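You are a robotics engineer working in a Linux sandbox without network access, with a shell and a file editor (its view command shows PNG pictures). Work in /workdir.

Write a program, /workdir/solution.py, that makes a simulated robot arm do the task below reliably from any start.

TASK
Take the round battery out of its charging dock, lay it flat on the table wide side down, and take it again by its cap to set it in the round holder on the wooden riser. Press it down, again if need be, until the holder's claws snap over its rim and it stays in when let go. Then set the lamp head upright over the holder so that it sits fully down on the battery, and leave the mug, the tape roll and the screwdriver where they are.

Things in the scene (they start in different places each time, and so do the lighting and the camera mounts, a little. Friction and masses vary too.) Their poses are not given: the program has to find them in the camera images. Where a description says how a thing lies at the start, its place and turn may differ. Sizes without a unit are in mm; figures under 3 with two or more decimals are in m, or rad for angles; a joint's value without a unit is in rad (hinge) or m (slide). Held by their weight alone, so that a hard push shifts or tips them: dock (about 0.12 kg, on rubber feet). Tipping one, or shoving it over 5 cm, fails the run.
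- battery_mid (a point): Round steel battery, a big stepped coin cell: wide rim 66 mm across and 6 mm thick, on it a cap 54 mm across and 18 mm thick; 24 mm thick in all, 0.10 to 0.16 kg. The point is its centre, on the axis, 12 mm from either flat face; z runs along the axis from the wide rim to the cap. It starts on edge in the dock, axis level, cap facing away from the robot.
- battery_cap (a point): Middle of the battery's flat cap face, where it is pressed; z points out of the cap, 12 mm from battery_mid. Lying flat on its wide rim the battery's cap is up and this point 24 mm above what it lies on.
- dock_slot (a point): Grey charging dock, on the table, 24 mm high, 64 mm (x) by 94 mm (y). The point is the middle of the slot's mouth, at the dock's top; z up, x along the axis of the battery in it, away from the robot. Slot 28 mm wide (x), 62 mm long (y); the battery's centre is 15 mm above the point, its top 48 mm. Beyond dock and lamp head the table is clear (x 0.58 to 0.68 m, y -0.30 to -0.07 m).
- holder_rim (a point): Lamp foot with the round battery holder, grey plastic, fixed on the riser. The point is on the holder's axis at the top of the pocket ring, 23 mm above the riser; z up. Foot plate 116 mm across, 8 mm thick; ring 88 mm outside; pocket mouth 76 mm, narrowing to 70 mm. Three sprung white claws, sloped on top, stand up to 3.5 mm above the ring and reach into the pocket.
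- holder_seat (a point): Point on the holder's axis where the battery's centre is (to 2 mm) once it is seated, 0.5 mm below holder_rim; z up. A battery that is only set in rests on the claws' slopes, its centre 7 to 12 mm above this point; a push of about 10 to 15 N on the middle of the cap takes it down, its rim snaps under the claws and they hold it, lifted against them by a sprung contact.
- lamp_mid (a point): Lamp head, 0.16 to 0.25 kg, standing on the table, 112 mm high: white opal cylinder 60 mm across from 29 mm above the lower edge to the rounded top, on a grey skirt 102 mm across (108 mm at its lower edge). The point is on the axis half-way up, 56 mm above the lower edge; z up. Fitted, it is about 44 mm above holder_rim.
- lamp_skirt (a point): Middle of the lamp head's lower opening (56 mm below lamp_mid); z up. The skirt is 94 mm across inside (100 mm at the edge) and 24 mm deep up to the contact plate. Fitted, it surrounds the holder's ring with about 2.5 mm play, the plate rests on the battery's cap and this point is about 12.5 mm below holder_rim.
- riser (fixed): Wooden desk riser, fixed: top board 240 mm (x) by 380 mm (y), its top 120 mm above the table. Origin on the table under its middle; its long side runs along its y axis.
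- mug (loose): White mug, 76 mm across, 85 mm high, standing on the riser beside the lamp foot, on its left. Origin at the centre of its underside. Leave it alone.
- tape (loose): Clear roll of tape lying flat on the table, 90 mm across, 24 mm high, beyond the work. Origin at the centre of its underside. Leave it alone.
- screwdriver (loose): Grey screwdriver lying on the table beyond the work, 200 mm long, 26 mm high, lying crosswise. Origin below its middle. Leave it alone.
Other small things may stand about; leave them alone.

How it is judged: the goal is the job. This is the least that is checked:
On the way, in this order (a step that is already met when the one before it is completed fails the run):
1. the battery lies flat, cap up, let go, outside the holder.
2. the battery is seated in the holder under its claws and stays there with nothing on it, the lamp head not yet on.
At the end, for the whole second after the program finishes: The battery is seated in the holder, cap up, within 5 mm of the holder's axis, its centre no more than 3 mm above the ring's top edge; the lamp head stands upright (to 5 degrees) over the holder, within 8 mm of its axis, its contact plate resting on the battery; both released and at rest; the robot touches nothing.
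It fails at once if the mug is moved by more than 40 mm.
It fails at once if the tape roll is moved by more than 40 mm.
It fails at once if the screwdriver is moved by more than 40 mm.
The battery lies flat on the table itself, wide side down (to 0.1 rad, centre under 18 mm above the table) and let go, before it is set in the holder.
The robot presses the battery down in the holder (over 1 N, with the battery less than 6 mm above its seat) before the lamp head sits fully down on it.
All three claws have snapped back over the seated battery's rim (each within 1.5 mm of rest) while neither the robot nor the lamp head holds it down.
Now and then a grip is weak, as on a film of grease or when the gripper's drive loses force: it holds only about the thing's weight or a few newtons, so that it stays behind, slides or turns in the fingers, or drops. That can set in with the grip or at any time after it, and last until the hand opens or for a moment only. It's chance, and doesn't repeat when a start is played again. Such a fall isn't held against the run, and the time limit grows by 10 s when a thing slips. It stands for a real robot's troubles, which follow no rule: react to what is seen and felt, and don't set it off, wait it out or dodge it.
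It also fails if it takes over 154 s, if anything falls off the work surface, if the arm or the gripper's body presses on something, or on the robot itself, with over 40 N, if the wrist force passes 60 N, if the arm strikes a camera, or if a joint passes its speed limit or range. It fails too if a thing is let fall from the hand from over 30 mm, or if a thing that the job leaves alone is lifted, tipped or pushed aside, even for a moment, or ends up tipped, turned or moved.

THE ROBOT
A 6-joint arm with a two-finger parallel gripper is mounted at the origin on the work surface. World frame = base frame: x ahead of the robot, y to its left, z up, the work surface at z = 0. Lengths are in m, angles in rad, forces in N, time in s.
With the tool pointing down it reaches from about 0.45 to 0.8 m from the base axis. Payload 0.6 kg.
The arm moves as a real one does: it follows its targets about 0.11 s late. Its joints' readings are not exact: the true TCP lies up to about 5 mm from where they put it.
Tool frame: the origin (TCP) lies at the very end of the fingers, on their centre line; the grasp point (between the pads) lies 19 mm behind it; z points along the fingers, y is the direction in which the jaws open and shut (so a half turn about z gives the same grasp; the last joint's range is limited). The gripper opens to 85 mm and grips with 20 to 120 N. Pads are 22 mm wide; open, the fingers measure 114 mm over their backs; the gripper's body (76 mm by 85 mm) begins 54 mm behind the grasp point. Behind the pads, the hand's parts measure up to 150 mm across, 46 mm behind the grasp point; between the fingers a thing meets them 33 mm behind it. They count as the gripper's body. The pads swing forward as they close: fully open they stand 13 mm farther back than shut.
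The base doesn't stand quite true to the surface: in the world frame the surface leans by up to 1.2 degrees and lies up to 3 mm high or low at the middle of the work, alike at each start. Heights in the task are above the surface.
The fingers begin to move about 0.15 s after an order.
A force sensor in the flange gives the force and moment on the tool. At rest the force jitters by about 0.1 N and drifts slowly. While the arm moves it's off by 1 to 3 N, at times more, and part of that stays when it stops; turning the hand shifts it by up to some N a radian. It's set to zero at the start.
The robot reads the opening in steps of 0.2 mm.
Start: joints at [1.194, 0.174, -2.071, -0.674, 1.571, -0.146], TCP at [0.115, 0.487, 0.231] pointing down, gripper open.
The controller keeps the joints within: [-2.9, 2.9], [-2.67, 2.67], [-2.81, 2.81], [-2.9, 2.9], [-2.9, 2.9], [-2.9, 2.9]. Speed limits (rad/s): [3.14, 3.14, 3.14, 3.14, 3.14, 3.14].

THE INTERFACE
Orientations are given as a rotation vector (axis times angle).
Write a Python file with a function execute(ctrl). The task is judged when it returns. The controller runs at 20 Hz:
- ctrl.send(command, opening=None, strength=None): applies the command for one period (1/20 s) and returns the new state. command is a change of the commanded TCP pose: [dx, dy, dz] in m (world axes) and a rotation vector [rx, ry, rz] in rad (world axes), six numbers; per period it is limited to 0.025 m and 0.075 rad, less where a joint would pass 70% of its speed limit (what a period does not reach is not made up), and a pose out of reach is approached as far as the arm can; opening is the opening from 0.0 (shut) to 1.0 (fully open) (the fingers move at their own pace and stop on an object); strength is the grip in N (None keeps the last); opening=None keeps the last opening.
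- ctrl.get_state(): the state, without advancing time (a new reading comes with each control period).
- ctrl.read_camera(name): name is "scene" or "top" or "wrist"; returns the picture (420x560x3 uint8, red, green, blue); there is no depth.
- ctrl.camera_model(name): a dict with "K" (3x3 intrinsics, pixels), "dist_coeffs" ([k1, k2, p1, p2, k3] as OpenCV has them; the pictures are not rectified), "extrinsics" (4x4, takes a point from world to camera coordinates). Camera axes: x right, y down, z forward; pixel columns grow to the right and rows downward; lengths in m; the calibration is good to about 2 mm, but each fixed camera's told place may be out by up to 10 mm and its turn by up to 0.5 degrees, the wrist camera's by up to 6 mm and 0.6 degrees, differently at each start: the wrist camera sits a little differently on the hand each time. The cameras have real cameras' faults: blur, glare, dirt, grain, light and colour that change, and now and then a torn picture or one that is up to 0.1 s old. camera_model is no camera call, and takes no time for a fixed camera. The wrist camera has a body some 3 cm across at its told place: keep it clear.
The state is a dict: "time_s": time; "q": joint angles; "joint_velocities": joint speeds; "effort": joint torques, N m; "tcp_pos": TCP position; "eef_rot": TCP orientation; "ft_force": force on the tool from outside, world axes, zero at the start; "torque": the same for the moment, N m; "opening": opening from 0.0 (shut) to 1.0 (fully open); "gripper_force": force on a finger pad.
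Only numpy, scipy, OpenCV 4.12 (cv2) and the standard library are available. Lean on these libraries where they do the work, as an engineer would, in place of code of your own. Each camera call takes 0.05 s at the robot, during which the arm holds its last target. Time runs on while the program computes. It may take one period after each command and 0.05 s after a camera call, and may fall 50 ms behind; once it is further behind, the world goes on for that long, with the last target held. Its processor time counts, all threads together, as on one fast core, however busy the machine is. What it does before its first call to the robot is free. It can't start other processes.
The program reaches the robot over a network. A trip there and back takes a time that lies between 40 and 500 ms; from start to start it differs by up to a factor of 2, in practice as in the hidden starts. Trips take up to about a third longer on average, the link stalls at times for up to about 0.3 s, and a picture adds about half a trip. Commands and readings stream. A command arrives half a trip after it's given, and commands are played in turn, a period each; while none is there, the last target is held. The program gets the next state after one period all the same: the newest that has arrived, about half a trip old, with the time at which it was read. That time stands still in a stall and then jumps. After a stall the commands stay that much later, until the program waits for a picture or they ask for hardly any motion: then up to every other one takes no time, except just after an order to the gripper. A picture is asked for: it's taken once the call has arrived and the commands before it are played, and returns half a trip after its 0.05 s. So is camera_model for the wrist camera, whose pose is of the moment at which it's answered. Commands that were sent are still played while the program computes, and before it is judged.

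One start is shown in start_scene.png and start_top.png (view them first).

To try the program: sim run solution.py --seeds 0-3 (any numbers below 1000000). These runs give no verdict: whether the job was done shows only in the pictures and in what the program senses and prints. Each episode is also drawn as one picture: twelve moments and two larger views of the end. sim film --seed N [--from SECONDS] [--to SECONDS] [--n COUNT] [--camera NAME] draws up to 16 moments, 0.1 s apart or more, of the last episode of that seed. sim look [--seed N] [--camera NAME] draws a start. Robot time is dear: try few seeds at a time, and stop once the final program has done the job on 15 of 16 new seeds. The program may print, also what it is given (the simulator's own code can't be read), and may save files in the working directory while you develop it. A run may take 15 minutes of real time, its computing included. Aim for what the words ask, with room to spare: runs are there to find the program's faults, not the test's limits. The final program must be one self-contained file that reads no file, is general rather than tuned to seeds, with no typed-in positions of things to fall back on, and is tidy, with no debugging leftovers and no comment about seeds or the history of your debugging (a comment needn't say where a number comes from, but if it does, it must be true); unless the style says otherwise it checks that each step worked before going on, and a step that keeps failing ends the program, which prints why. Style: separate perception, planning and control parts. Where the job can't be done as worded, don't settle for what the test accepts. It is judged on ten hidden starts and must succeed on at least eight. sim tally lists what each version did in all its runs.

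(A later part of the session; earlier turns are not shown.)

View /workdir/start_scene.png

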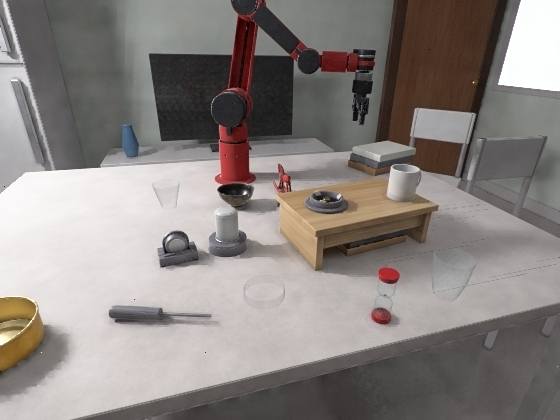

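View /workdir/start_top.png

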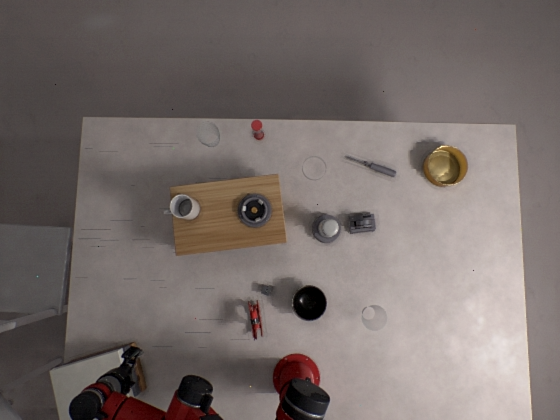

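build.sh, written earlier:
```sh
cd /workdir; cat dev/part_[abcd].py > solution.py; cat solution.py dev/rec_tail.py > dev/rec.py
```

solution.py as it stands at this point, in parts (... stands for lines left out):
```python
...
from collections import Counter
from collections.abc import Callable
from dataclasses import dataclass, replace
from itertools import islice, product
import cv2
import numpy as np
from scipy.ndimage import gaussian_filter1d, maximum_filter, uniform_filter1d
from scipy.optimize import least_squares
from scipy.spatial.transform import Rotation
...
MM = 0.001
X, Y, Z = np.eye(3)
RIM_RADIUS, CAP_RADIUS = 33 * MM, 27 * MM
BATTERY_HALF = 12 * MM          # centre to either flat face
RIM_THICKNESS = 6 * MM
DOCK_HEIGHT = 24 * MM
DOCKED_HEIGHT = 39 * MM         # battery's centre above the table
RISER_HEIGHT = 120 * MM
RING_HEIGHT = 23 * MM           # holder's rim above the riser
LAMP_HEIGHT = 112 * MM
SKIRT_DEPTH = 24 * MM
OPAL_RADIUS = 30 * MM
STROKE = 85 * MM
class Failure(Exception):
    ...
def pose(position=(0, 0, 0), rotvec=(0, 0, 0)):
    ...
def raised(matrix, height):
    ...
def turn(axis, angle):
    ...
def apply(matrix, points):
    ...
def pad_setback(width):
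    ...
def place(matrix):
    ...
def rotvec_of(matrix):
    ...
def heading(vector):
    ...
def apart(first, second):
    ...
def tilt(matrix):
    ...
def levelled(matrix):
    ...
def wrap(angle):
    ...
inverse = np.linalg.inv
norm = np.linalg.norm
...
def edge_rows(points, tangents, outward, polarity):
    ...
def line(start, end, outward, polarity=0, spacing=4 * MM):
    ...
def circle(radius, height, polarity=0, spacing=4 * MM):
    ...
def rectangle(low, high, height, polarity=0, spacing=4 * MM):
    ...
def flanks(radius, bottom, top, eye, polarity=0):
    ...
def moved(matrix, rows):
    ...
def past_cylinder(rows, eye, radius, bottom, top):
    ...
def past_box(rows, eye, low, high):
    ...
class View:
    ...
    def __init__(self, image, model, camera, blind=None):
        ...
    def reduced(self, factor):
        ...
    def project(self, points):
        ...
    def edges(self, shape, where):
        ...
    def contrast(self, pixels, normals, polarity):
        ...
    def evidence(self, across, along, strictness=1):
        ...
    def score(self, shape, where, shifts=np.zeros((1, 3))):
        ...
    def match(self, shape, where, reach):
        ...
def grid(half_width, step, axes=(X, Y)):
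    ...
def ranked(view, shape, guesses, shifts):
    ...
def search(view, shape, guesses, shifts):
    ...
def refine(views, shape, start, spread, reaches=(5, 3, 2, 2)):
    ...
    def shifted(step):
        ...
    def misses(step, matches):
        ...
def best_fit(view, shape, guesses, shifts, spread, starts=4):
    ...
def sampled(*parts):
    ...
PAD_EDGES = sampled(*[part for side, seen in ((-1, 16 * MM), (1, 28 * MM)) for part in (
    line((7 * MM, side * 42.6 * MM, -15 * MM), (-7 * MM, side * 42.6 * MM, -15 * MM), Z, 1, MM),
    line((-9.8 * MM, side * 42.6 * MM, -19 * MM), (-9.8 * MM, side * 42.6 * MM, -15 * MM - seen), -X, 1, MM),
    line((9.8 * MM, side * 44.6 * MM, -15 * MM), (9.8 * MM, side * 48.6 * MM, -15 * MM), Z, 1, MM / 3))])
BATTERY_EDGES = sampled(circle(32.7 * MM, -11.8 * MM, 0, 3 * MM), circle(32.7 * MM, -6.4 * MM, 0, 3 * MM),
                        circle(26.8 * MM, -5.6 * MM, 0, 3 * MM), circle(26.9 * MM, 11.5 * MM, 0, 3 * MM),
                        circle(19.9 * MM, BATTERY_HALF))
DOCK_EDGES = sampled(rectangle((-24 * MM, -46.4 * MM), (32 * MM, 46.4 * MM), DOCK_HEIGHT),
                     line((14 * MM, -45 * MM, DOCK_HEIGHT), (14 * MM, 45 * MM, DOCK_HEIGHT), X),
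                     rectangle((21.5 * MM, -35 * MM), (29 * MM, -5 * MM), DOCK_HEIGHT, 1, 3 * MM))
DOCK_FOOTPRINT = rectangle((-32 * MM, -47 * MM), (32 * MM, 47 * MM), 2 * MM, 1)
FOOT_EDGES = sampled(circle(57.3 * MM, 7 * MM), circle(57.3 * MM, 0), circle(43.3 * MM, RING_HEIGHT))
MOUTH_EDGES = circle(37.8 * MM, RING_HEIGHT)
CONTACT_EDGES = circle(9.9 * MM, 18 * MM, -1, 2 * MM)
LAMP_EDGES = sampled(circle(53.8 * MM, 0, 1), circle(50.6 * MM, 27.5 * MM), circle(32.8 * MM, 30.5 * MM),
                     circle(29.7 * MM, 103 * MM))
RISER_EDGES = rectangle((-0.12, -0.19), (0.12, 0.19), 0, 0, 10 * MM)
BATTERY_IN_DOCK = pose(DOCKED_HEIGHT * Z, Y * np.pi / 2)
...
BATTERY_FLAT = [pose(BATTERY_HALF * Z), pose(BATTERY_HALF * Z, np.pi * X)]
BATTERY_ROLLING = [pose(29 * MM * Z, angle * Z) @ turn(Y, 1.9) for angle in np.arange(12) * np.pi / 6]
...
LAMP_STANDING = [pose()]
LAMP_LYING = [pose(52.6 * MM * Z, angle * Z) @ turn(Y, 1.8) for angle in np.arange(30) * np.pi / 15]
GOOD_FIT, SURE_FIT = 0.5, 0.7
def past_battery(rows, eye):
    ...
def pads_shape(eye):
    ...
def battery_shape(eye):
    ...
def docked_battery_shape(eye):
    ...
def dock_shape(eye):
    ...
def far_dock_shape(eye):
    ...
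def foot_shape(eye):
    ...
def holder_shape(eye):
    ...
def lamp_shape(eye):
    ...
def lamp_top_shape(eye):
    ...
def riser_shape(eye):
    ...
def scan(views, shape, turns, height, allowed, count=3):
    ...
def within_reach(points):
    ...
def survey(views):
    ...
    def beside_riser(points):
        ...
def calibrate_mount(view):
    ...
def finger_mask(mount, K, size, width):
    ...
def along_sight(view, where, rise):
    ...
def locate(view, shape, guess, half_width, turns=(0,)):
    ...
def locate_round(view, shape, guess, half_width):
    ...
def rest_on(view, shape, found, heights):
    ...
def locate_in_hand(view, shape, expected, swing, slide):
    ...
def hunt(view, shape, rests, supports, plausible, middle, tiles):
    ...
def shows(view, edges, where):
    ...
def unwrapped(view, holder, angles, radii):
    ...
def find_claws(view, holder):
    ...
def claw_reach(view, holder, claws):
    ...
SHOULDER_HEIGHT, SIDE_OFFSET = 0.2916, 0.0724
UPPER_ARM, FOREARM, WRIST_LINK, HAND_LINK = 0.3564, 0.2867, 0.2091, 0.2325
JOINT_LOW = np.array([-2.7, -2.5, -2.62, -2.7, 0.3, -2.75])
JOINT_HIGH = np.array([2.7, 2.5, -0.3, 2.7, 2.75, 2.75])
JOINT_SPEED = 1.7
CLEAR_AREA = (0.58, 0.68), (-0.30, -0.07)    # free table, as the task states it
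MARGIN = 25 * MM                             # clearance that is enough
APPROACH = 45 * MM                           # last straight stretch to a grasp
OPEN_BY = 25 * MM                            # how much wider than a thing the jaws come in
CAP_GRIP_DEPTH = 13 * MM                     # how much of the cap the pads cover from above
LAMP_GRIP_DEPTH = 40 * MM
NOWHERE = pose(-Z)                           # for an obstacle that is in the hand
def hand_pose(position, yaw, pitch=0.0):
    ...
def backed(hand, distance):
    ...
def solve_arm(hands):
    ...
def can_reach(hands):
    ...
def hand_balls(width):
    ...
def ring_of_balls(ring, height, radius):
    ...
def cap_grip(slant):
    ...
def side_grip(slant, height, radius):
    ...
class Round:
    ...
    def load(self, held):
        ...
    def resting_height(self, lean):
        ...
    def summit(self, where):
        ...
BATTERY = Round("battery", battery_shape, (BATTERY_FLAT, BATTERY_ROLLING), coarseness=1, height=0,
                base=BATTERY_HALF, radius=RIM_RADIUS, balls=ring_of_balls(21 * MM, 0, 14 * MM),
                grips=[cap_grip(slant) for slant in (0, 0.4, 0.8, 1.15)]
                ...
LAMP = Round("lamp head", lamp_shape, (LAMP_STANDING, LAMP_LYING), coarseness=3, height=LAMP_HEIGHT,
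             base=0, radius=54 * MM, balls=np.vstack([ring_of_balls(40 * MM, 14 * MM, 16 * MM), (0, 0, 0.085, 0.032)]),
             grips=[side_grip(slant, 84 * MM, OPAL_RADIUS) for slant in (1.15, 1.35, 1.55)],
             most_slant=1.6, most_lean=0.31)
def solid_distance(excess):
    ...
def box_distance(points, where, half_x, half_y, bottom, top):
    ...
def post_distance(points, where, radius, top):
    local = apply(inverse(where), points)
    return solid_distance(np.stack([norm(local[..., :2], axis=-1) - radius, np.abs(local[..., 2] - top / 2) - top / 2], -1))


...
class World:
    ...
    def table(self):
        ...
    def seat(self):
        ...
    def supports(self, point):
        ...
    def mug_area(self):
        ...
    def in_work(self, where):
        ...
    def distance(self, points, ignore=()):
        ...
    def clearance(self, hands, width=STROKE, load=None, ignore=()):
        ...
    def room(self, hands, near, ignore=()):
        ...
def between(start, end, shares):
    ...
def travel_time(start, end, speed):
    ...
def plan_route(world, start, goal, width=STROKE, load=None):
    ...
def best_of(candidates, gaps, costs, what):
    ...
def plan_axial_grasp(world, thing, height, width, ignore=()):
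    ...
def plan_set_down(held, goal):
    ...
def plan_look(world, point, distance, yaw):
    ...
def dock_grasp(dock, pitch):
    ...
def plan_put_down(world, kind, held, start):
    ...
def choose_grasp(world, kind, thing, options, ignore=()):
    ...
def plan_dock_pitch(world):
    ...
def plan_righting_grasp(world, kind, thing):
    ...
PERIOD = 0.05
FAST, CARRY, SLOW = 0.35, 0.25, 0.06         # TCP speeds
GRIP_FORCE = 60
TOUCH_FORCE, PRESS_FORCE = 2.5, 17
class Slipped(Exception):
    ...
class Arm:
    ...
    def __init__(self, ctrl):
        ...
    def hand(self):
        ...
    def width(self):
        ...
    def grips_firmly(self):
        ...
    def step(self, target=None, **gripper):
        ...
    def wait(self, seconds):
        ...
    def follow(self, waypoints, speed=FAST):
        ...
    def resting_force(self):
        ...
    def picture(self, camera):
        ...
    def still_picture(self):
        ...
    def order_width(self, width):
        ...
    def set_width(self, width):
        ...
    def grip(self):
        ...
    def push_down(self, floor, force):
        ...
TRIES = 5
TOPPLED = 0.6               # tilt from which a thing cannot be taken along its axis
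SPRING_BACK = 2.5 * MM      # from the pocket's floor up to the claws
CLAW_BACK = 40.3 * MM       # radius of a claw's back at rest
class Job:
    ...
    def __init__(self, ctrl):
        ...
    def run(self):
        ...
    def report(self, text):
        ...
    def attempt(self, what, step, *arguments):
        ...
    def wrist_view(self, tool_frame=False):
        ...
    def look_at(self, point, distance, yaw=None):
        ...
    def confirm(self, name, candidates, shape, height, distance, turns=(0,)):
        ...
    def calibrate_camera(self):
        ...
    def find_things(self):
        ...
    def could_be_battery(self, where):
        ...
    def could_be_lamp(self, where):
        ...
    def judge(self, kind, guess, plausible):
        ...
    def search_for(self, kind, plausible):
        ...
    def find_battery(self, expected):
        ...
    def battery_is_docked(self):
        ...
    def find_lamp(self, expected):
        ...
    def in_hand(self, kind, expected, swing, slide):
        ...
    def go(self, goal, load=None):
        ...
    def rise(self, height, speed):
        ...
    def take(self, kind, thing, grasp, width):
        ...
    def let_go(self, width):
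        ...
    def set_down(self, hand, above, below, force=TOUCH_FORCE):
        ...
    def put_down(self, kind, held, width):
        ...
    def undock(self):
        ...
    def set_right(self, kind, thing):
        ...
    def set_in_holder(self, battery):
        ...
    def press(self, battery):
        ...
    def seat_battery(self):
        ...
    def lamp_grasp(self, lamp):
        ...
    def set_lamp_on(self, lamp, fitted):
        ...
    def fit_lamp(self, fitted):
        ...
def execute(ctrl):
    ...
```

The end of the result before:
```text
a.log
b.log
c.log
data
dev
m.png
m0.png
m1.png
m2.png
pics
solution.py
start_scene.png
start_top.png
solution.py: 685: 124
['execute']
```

```bash
cd /workdir && python3 - <<'E'
p='dev/part_c.py'
s=open(p).read()
old="    return solid_distance(np.stack([norm(local[..., :2], axis=-1) - radius, np.abs(local[..., 2] - top / 2) - top / 2], -1))\n"
new="    outwards, upwards = norm(local[..., :2], axis=-1) - radius, np.abs(local[..., 2] - top / 2) - top / 2\n    return solid_distance(np.stack([outwards, upwards], -1))\n"
assert old in s
open(p,'w').write(s.replace(old,new))
E
sh dev/build.sh && sim run solution.py --seeds 100-103 2>&1 | tee f1.log; sim tally | tail -2
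```

```text
seed 100: ran (86.39 s, 7.21 s of it while the program computed)
  peaks (forces smoothed over 0.04 s; joint_speed as a share of its limit): {'wrist_N': 22.08, 'joint_speed': 0.45}
  printed:
       9.4 s  holder at [0.645  0.2016 0.1237], fit 0.82
      12.9 s  lamp head at [ 0.4691 -0.4269  0.0008], fit 0.79
      15.6 s  dock at [ 0.4834 -0.0375  0.0029], fit 0.78
      15.6 s  take the battery from the dock and lay it down
      22.6 s  in hand: 2.1 mm and 0.02 rad off, fit 0.70, grip 63 N
      26.9 s  in hand: 2.7 mm and 0.00 rad off, fit 0.82, grip 63 N
      29.9 s  set down +0.8 mm from the expected height, 2.8 N
      34.8 s  battery at [ 0.627 -0.092  0.014], tilt 0.01, fit 0.80
      34.8 s  set the battery in the holder
      39.5 s  in hand: 1.7 mm and 0.02 rad off, fit 0.69, grip 65 N
      43.4 s  in hand: 2.1 mm and 0.02 rad off, fit 0.80, grip 65 N
      46.9 s  set down +1.8 mm from the expected height, 2.8 N
      50.0 s  battery at [0.644 0.201 0.158], tilt 0.02, fit 0.86
      50.0 s  press the battery down
      59.0 s  pressed with 17.1 N to -0.9 mm
      62.4 s  it stays down (-0.5 N on the fingers), claws [-0.8 -0.1 -0.2] mm out
      65.7 s  lamp head at [ 0.469 -0.427  0.002], tilt 0.01, fit 0.84
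      65.7 s  set the lamp head on
      70.6 s  in hand: 1.3 mm and 0.00 rad off, fit 0.77, grip 65 N
      75.5 s  in hand: 2.2 mm and 0.01 rad off, fit 0.76, grip 65 N
      81.6 s  set down +0.3 mm from the expected height, 5.3 N
      84.6 s  lamp head at [0.646 0.201 0.137], tilt 0.00, fit 0.82
      84.6 s  done
seed 101: ran (96.2 s, 7.27 s of it while the program computed)
  peaks (forces smoothed over 0.04 s; joint_speed as a share of its limit): {'wrist_N': 25.47, 'joint_speed': 0.52}
  printed:
      10.4 s  holder at [0.5207 0.2119 0.1239], fit 0.83
      14.0 s  lamp head at [ 0.4424 -0.3456 -0.0022], fit 0.82
      16.7 s  dock at [ 0.4779 -0.0565  0.0021], fit 0.78
      16.7 s  take the battery from the dock and lay it down
      24.7 s  in hand: 1.6 mm and 0.01 rad off, fit 0.66, grip 63 N
      29.8 s  in hand: 0.8 mm and 0.02 rad off, fit 0.83, grip 63 N
      33.4 s  set down +0.5 mm from the expected height, 2.8 N
      38.9 s  battery at [ 0.602 -0.092  0.014], tilt 0.02, fit 0.73
      38.9 s  set the battery in the holder
      44.1 s  in hand: 2.4 mm and 0.01 rad off, fit 0.69, grip 65 N
      48.4 s  in hand: 1.5 mm and 0.01 rad off, fit 0.74, grip 65 N
      52.4 s  set down +1.9 mm from the expected height, 2.8 N
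      55.9 s  battery at [0.52  0.212 0.16 ], tilt 0.01, fit 0.78
      55.9 s  press the battery down
      65.4 s  pressed with 17.3 N to -0.7 mm
      69.2 s  it stays down (-0.4 N on the fingers), claws [-0.5  0.  -0.4] mm out
      72.6 s  lamp head at [ 0.442 -0.345  0.001], tilt 0.01, fit 0.83
      72.6 s  set the lamp head on
      77.9 s  in hand: 1.3 mm and 0.01 rad off, fit 0.74, grip 65 N
      82.9 s  in hand: 1.1 mm and 0.02 rad off, fit 0.82, grip 65 N
      90.8 s  set down -0.6 mm from the expected height, 5.8 N
      94.3 s  lamp head at [0.521 0.211 0.137], tilt 0.01, fit 0.75
      94.3 s  done
seed 102: ran (95.6 s, 7.0 s of it while the program computed)
  peaks (forces smoothed over 0.04 s; joint_speed as a share of its limit): {'wrist_N': 25.62, 'joint_speed': 0.47}
  printed:
      10.3 s  holder at [0.5355 0.1872 0.1234], fit 0.82
      14.0 s  lamp head at [ 0.3862 -0.4271  0.0011], fit 0.84
      16.7 s  dock at [ 5.633e-01 -1.850e-01 -3.000e-04], fit 0.76
      16.7 s  take the battery from the dock and lay it down
      25.2 s  in hand: 3.6 mm and 0.01 rad off, fit 0.63, grip 62 N
      29.5 s  in hand: 2.8 mm and 0.01 rad off, fit 0.89, grip 63 N
      33.3 s  set down -0.0 mm from the expected height, 3.3 N
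      37.9 s  battery at [ 0.651 -0.282  0.013], tilt 0.03, fit 0.78
      37.9 s  set the battery in the holder
      43.2 s  in hand: 0.5 mm and 0.02 rad off, fit 0.76, grip 65 N
      48.1 s  in hand: 1.9 mm and 0.01 rad off, fit 0.78, grip 65 N
      52.0 s  set down +2.0 mm from the expected height, 2.5 N
      55.5 s  battery at [0.535 0.186 0.157], tilt 0.02, fit 0.79
      55.5 s  press the battery down
      64.6 s  pressed with 17.7 N to -0.5 mm
      68.6 s  it stays down (-0.4 N on the fingers), claws [-0.5 -0.4 -0.1] mm out
      72.1 s  lamp head at [ 0.386 -0.427  0.002], tilt 0.01, fit 0.85
      72.1 s  set the lamp head on
      77.4 s  in hand: 2.0 mm and 0.01 rad off, fit 0.71, grip 65 N
      82.7 s  in hand: 1.8 mm and 0.01 rad off, fit 0.73, grip 65 N
      90.2 s  set down +0.5 mm from the expected height, 5.1 N
      93.8 s  lamp head at [0.536 0.186 0.136], tilt 0.01, fit 0.78
      93.8 s  done
seed 103: ran (84.18 s, 6.68 s of it while the program computed)
  peaks (forces smoothed over 0.04 s; joint_speed as a share of its limit): {'wrist_N': 22.91, 'joint_speed': 0.47}
  printed:
       9.5 s  holder at [0.6744 0.1055 0.123 ], fit 0.85
      11.9 s  lamp head at [ 0.5534 -0.1048  0.0023], fit 0.76
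      14.3 s  dock at [ 3.710e-01 -3.098e-01  1.000e-04], fit 0.78
      14.3 s  take the battery from the dock and lay it down
      21.9 s  in hand: 1.2 mm and 0.01 rad off, fit 0.74, grip 62 N
      26.0 s  in hand: 3.1 mm and 0.01 rad off, fit 0.84, grip 62 N
      29.1 s  set down +0.4 mm from the expected height, 2.9 N
      33.2 s  battery at [ 0.6   -0.281  0.012], tilt 0.07, fit 0.83
      33.2 s  set the battery in the holder
      38.0 s  in hand: 1.9 mm and 0.07 rad off, fit 0.67, grip 65 N
      42.3 s  in hand: 1.2 mm and 0.08 rad off, fit 0.89, grip 65 N
      46.1 s  set down +2.0 mm from the expected height, 2.5 N
      49.2 s  battery at [0.675 0.105 0.156], tilt 0.02, fit 0.86
      49.2 s  press the battery down
      58.1 s  pressed with 17.3 N to -1.1 mm
      61.6 s  it stays down (-0.2 N on the fingers), claws [-0.5 -0.4 -1.3] mm out
      63.9 s  lamp head at [ 0.554 -0.104  0.003], tilt 0.01, fit 0.79
      63.9 s  set the lamp head on
      68.9 s  in hand: 1.3 mm and 0.01 rad off, fit 0.78, grip 65 N
      72.6 s  in hand: 1.0 mm and 0.01 rad off, fit 0.82, grip 65 N
      79.3 s  set down -0.8 mm from the expected height, 5.4 N
      82.4 s  lamp head at [0.675 0.105 0.135], tilt 0.01, fit 0.80
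      82.4 s  done
seed 100 drawn, picture: /workdir/pics/film_43_100.png
seed 101 drawn, picture: /workdir/pics/film_43_101.png
seed 102 drawn, picture: /workdir/pics/film_43_102.png
seed 103 drawn, picture: /workdir/pics/film_43_103.png
4 run
version 16, dev/injC.py: 1 runs, on seeds 15; peak wrist force 24 N, highest fall 27 mm, largest shift of a thing to be left alone 1 mm
version 17, solution.py as it stands: 4 runs, on seeds 100-103; peak wrist force 26 N, highest fall 0 mm, largest shift of a thing to be left alone 2 mm
```

View /workdir/pics/film_43_100.png

View /workdir/pics/film_43_101.png

View /workdir/pics/film_43_102.png

View /workdir/pics/film_43_103.png

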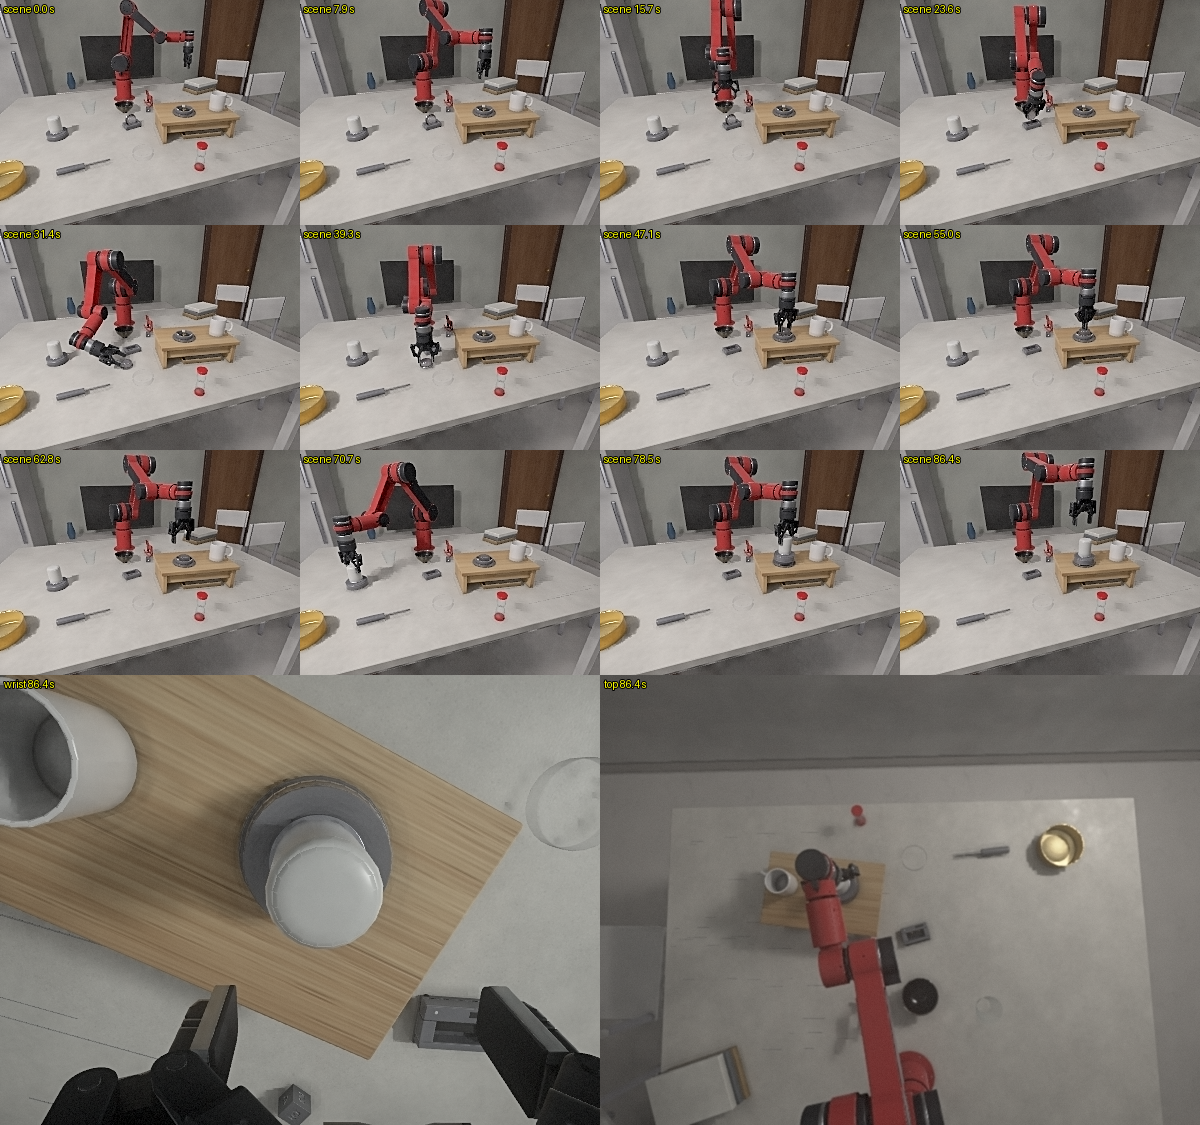

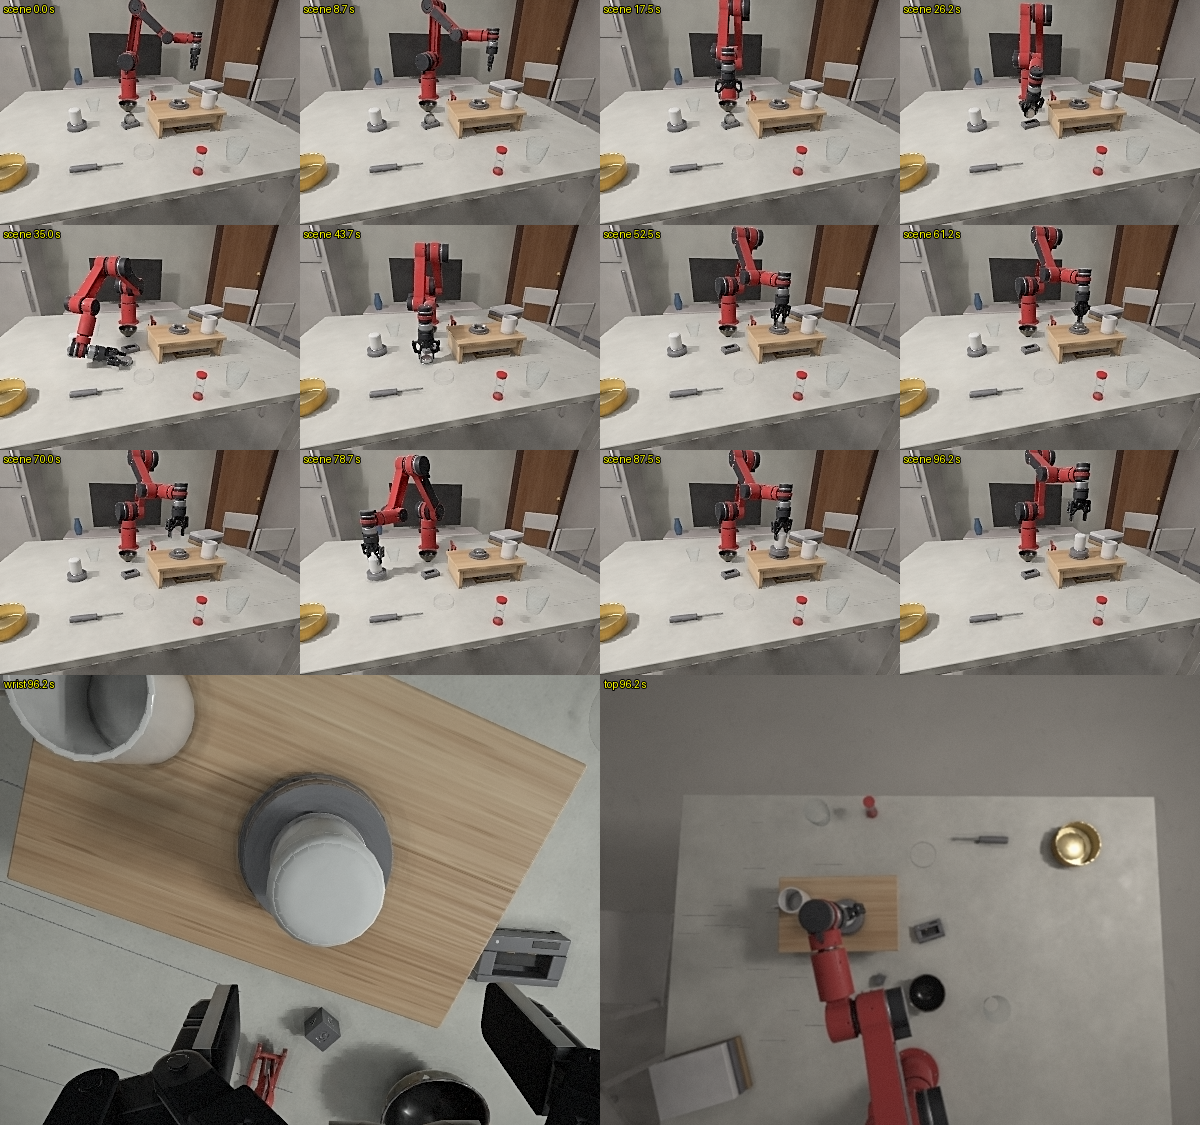

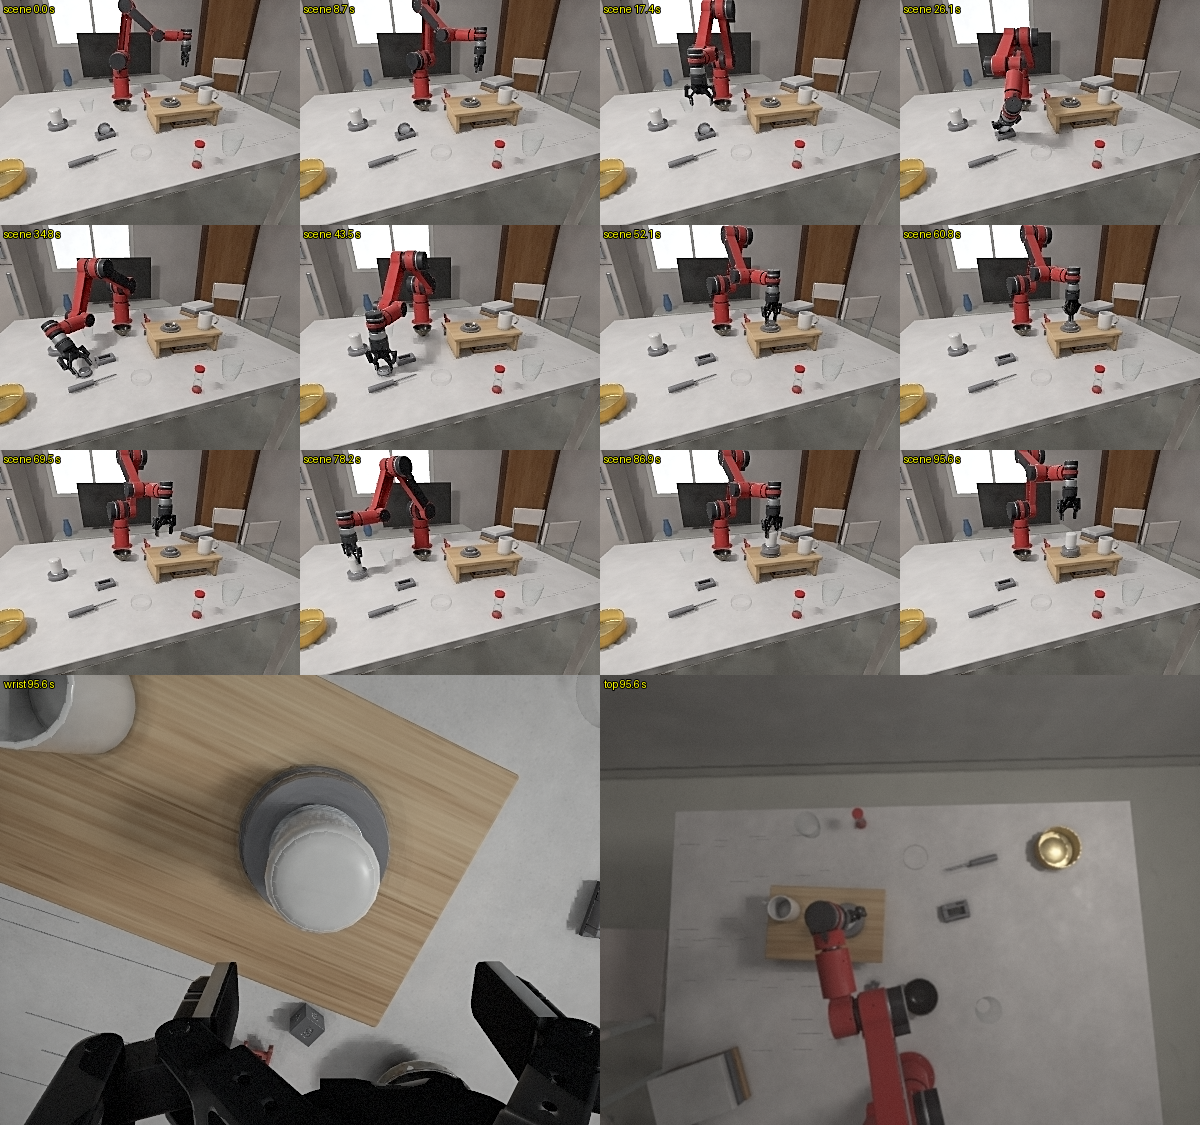

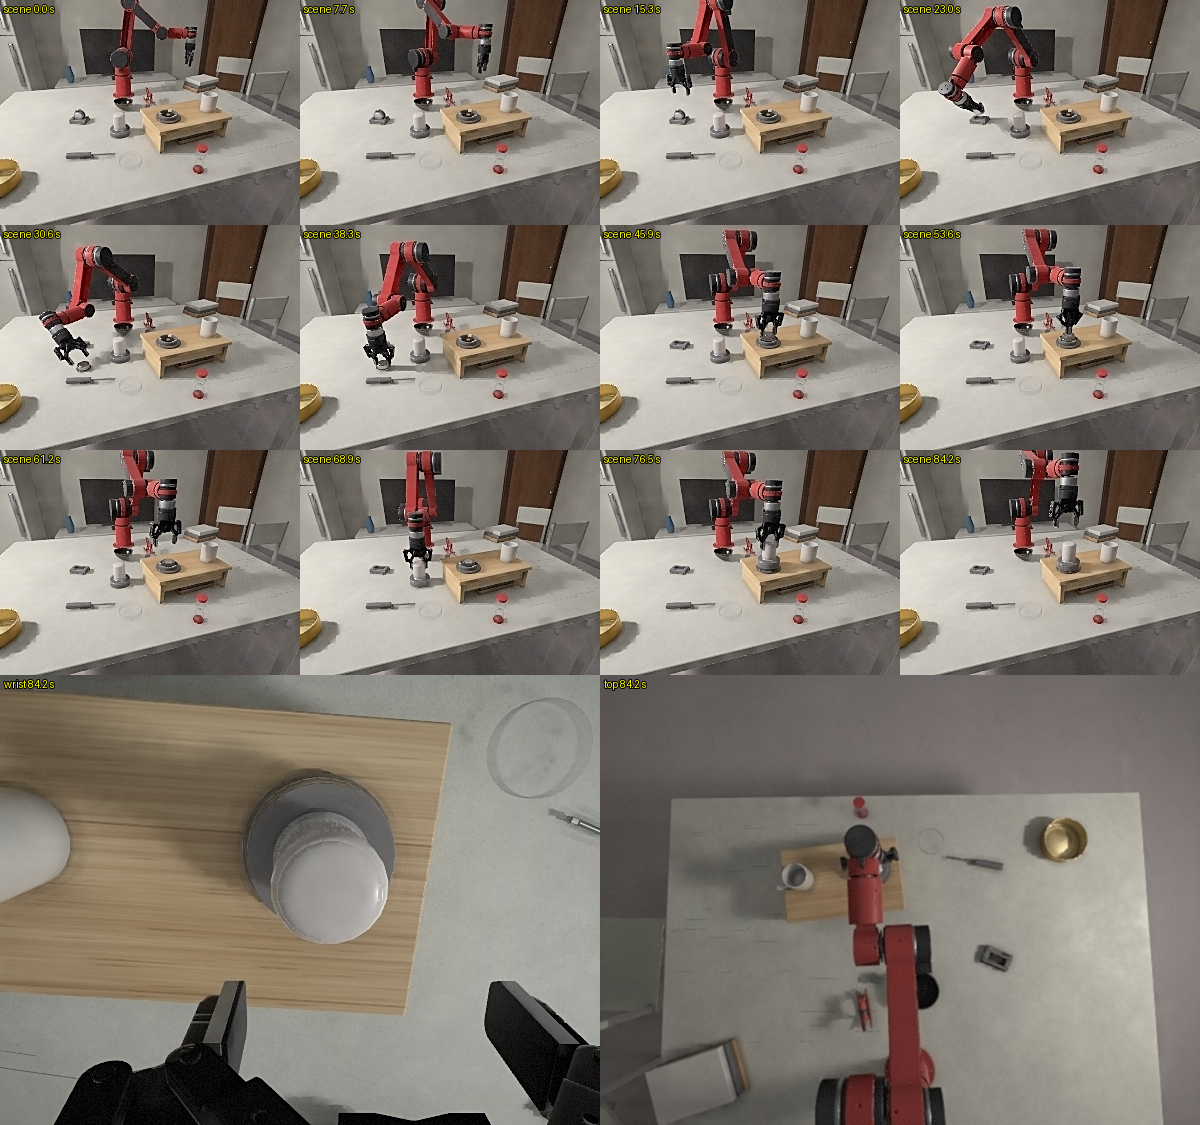

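```bash
cd /workdir && sim film --seed 11 --n 4 --camera top; sim film --seed 102 --from 20 --to 27.5 --n 16 --camera wrist; ls -la data | tail -20
```

```text
picture: /workdir/pics/part_7_11.png
picture: /workdir/pics/part_8_102.png
-rw-r--r-- 1 agent agent  2118779 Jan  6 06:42 s1.pkl
-rw-r--r-- 1 agent agent  2118779 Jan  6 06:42 s10.pkl
-rw-r--r-- 1 agent agent  2118779 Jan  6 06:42 s11.pkl
-rw-r--r-- 1 agent agent  2118779 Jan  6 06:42 s12.pkl
-rw-r--r-- 1 agent agent  2118779 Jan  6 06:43 s13.pkl
-rw-r--r-- 1 agent agent  2118779 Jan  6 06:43 s14.pkl
-rw-r--r-- 1 agent agent  2118779 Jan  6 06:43 s15.pkl
-rw-r--r-- 1 agent agent  2118779 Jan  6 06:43 s16.pkl
-rw-r--r-- 1 agent agent  2118779 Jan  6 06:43 s17.pkl
-rw-r--r-- 1 agent agent  2118779 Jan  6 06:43 s18.pkl
-rw-r--r-- 1 agent agent  2118779 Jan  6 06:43 s19.pkl
-rw-r--r-- 1 agent agent  2118779 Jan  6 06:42 s2.pkl
-rw-r--r-- 1 agent agent  2118779 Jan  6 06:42 s3.pkl
-rw-r--r-- 1 agent agent  2118779 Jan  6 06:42 s4.pkl
-rw-r--r-- 1 agent agent  2118779 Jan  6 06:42 s5.pkl
-rw-r--r-- 1 agent agent  2118779 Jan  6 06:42 s6.pkl
-rw-r--r-- 1 agent agent  2118779 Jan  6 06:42 s7.pkl
-rw-r--r-- 1 agent agent  2118779 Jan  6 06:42 s8.pkl
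-rw-r--r-- 1 agent agent  2118779 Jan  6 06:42 s9.pkl
-rw-r--r-- 1 agent agent    12982 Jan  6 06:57 worlds.pkl
```

View /workdir/pics/part_7_11.png

View /workdir/pics/part_8_102.png

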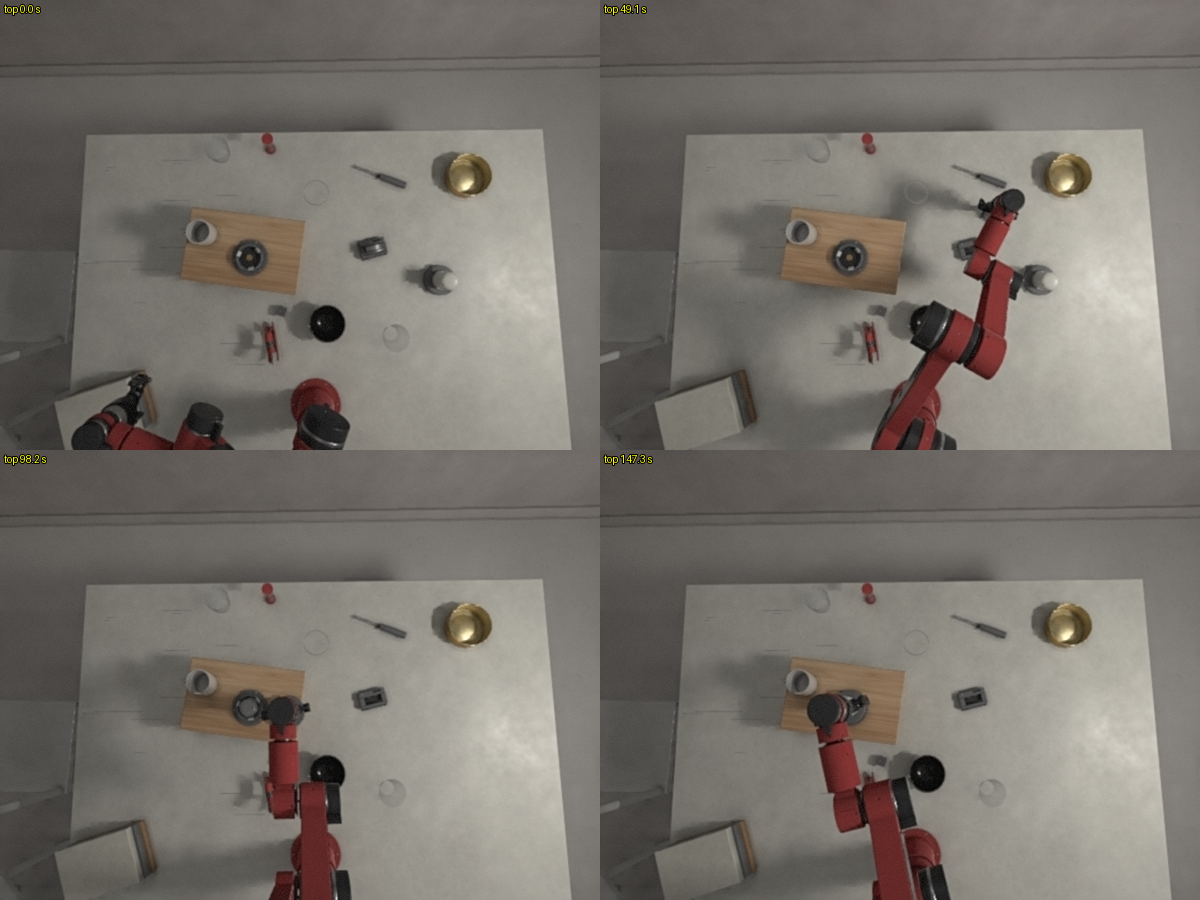

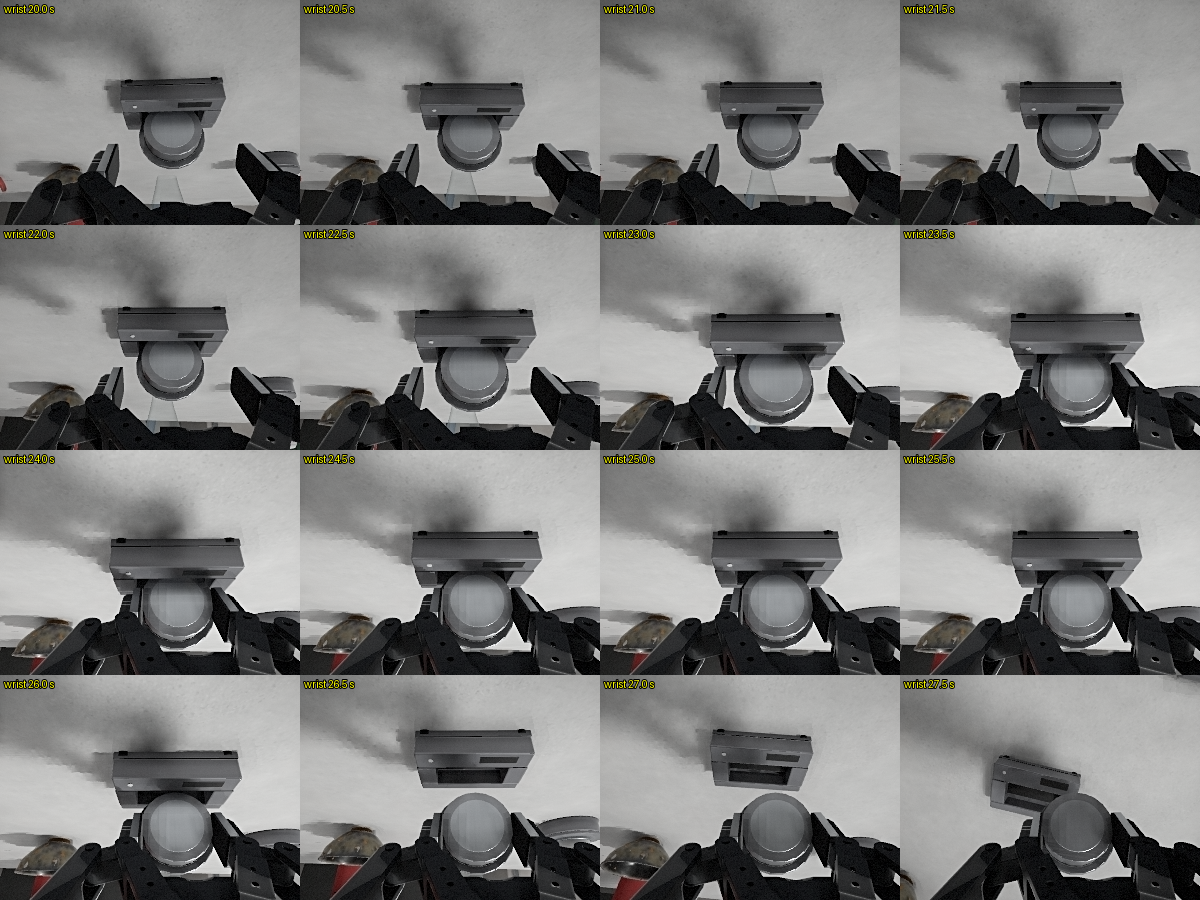

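```bash
cd /workdir && sim film --seed 11 --from 12 --to 97 --n 16 --camera top; grep -n -A60 "seed 11" a.log b.log c.log | head -90; ls -la data/r*.pkl; cat dev/rec_tail.py dev/log.py
```

```text
picture: /workdir/pics/part_9_11.png
-rw-r--r-- 1 agent agent  6014973 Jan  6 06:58 data/r218713892.pkl
-rw-r--r-- 1 agent agent 12279919 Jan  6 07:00 data/r218859604.pkl
-rw-r--r-- 1 agent agent 17042386 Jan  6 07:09 data/r219395364.pkl
-rw-r--r-- 1 agent agent 17043948 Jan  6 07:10 data/r219400644.pkl
-rw-r--r-- 1 agent agent 19068397 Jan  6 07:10 data/r219410394.pkl
-rw-r--r-- 1 agent agent 28992191 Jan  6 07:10 data/r219453664.pkl
-rw-r--r-- 1 agent agent 13771783 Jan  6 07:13 data/r219618887.pkl
-rw-r--r-- 1 agent agent 18047365 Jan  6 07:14 data/r219653497.pkl
-rw-r--r-- 1 agent agent 28981334 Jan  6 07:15 data/r219704022.pkl
-rw-r--r-- 1 agent agent  7057693 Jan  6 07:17 data/r219854840.pkl
-rw-r--r-- 1 agent agent 20047218 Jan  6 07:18 data/r219919790.pkl
-rw-r--r-- 1 agent agent 27996653 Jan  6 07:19 data/r219967804.pkl
-rw-r--r-- 1 agent agent 24734267 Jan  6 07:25 data/r220306305.pkl
-rw-r--r-- 1 agent agent 23995553 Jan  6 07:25 data/r220327841.pkl
-rw-r--r-- 1 agent agent 22434454 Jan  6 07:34 data/r220847947.pkl
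-rw-r--r-- 1 agent agent 22988714 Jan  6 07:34 data/r220875946.pkl


_execute = execute
def execute(ctrl):
    import pickle, time, traceback
    np.set_printoptions(precision=3, suppress=True, linewidth=160)
    L, V, F = [], [], []
    class P:
        def send(s, c, **k):
            st = ctrl.send(c, **k); L.append(dict(st, cmd=c, k=k)); return st
        def get_state(s): return ctrl.get_state()
        def camera_model(s, n): return ctrl.camera_model(n)
        def read_camera(s, n):
            im = ctrl.read_camera(n); V.append((n, im, ctrl.get_state())); return im
    g = globals(); _refine = refine; _init = View.__init__
    def init(self, image, model, camera, blind=None):
        _init(self, image, model, camera, blind); self.args = (image, model, camera, blind); self.t = L[-1]['time_s'] if L else 0
    View.__init__ = init
    def rf(views, shape, *a, **k):
        r = _refine(views, shape, *a, **k); F.append((views[-1].t, views[-1].args, shape.__name__, r)); return r
    g['refine'] = rf
    try: _execute(P())
    except BaseException: traceback.print_exc(file=__import__('sys').stdout)
    finally:
        g['refine'] = _refine; View.__init__ = _init
        name = '/workdir/data/r%d.pkl' % (time.time() * 1000 % 1e9); print(name)
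        pickle.dump((L, V, F), open(name, 'wb'))
import sys,glob,os,pickle,numpy as np
np.set_printoptions(precision=2,suppress=True,linewidth=170,floatmode='fixed')
f=sys.argv[1] if sys.argv[1]!='-' else max(glob.glob('/workdir/data/r*.pkl'),key=os.path.getmtime)
L,V,F=pickle.load(open(f,'rb')); a,b=map(float,sys.argv[2:4]); k=int(sys.argv[4]) if len(sys.argv)>4 else 1
for s in [s for s in L if a<=s['time_s']<=b][::k]: print('%.2f'%s['time_s'],s['tcp_pos']*1e3,'w%.1f g%.0f'%(s['opening']*85,s['gripper_force']),s['ft_force'],s['torque'],'dz%.2f'%(s['cmd'][2]*1e3),s['k'] or '')
```

View /workdir/pics/part_9_11.png

```bash
cd /workdir && sim film --seed 11 --from 12 --to 97 --n 16 --camera scene
```

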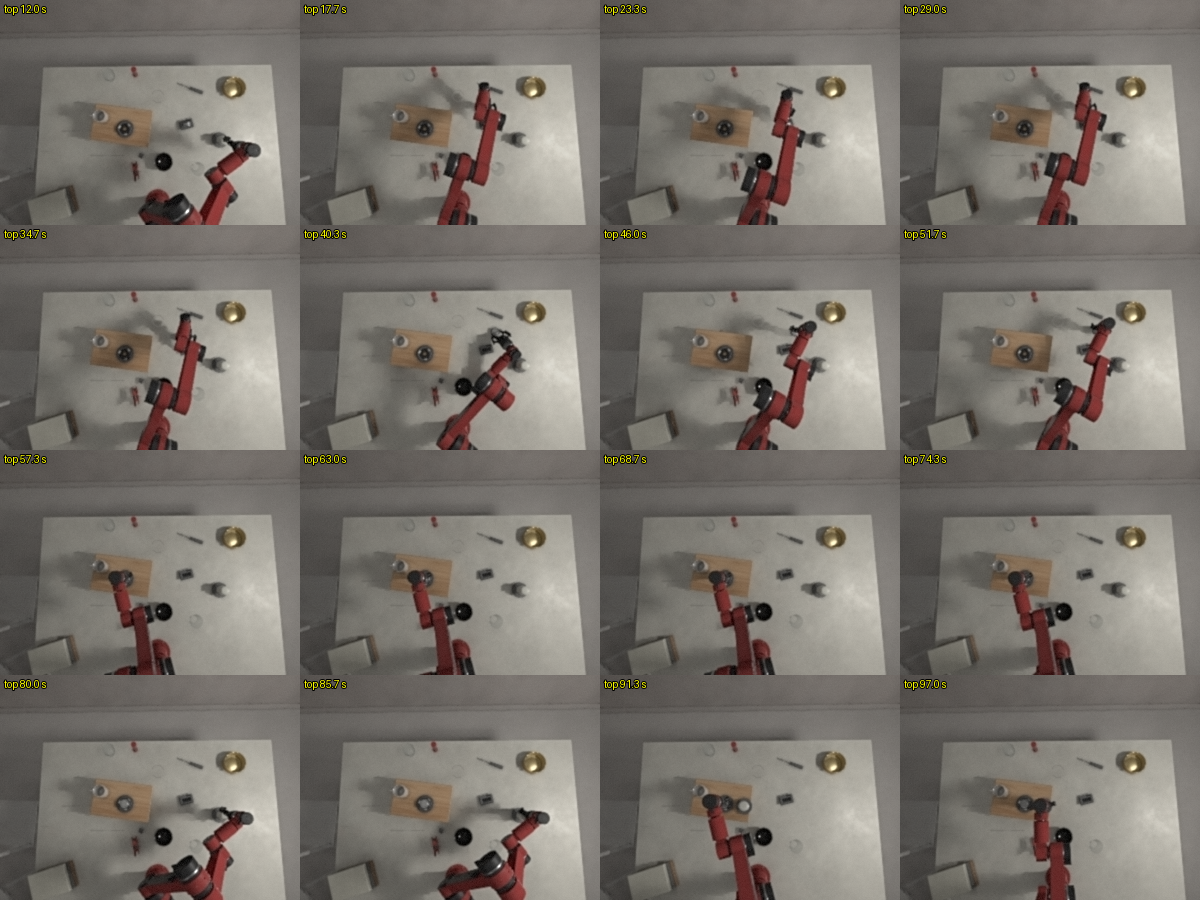

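```text
picture: /workdir/pics/part_10_11.png
```

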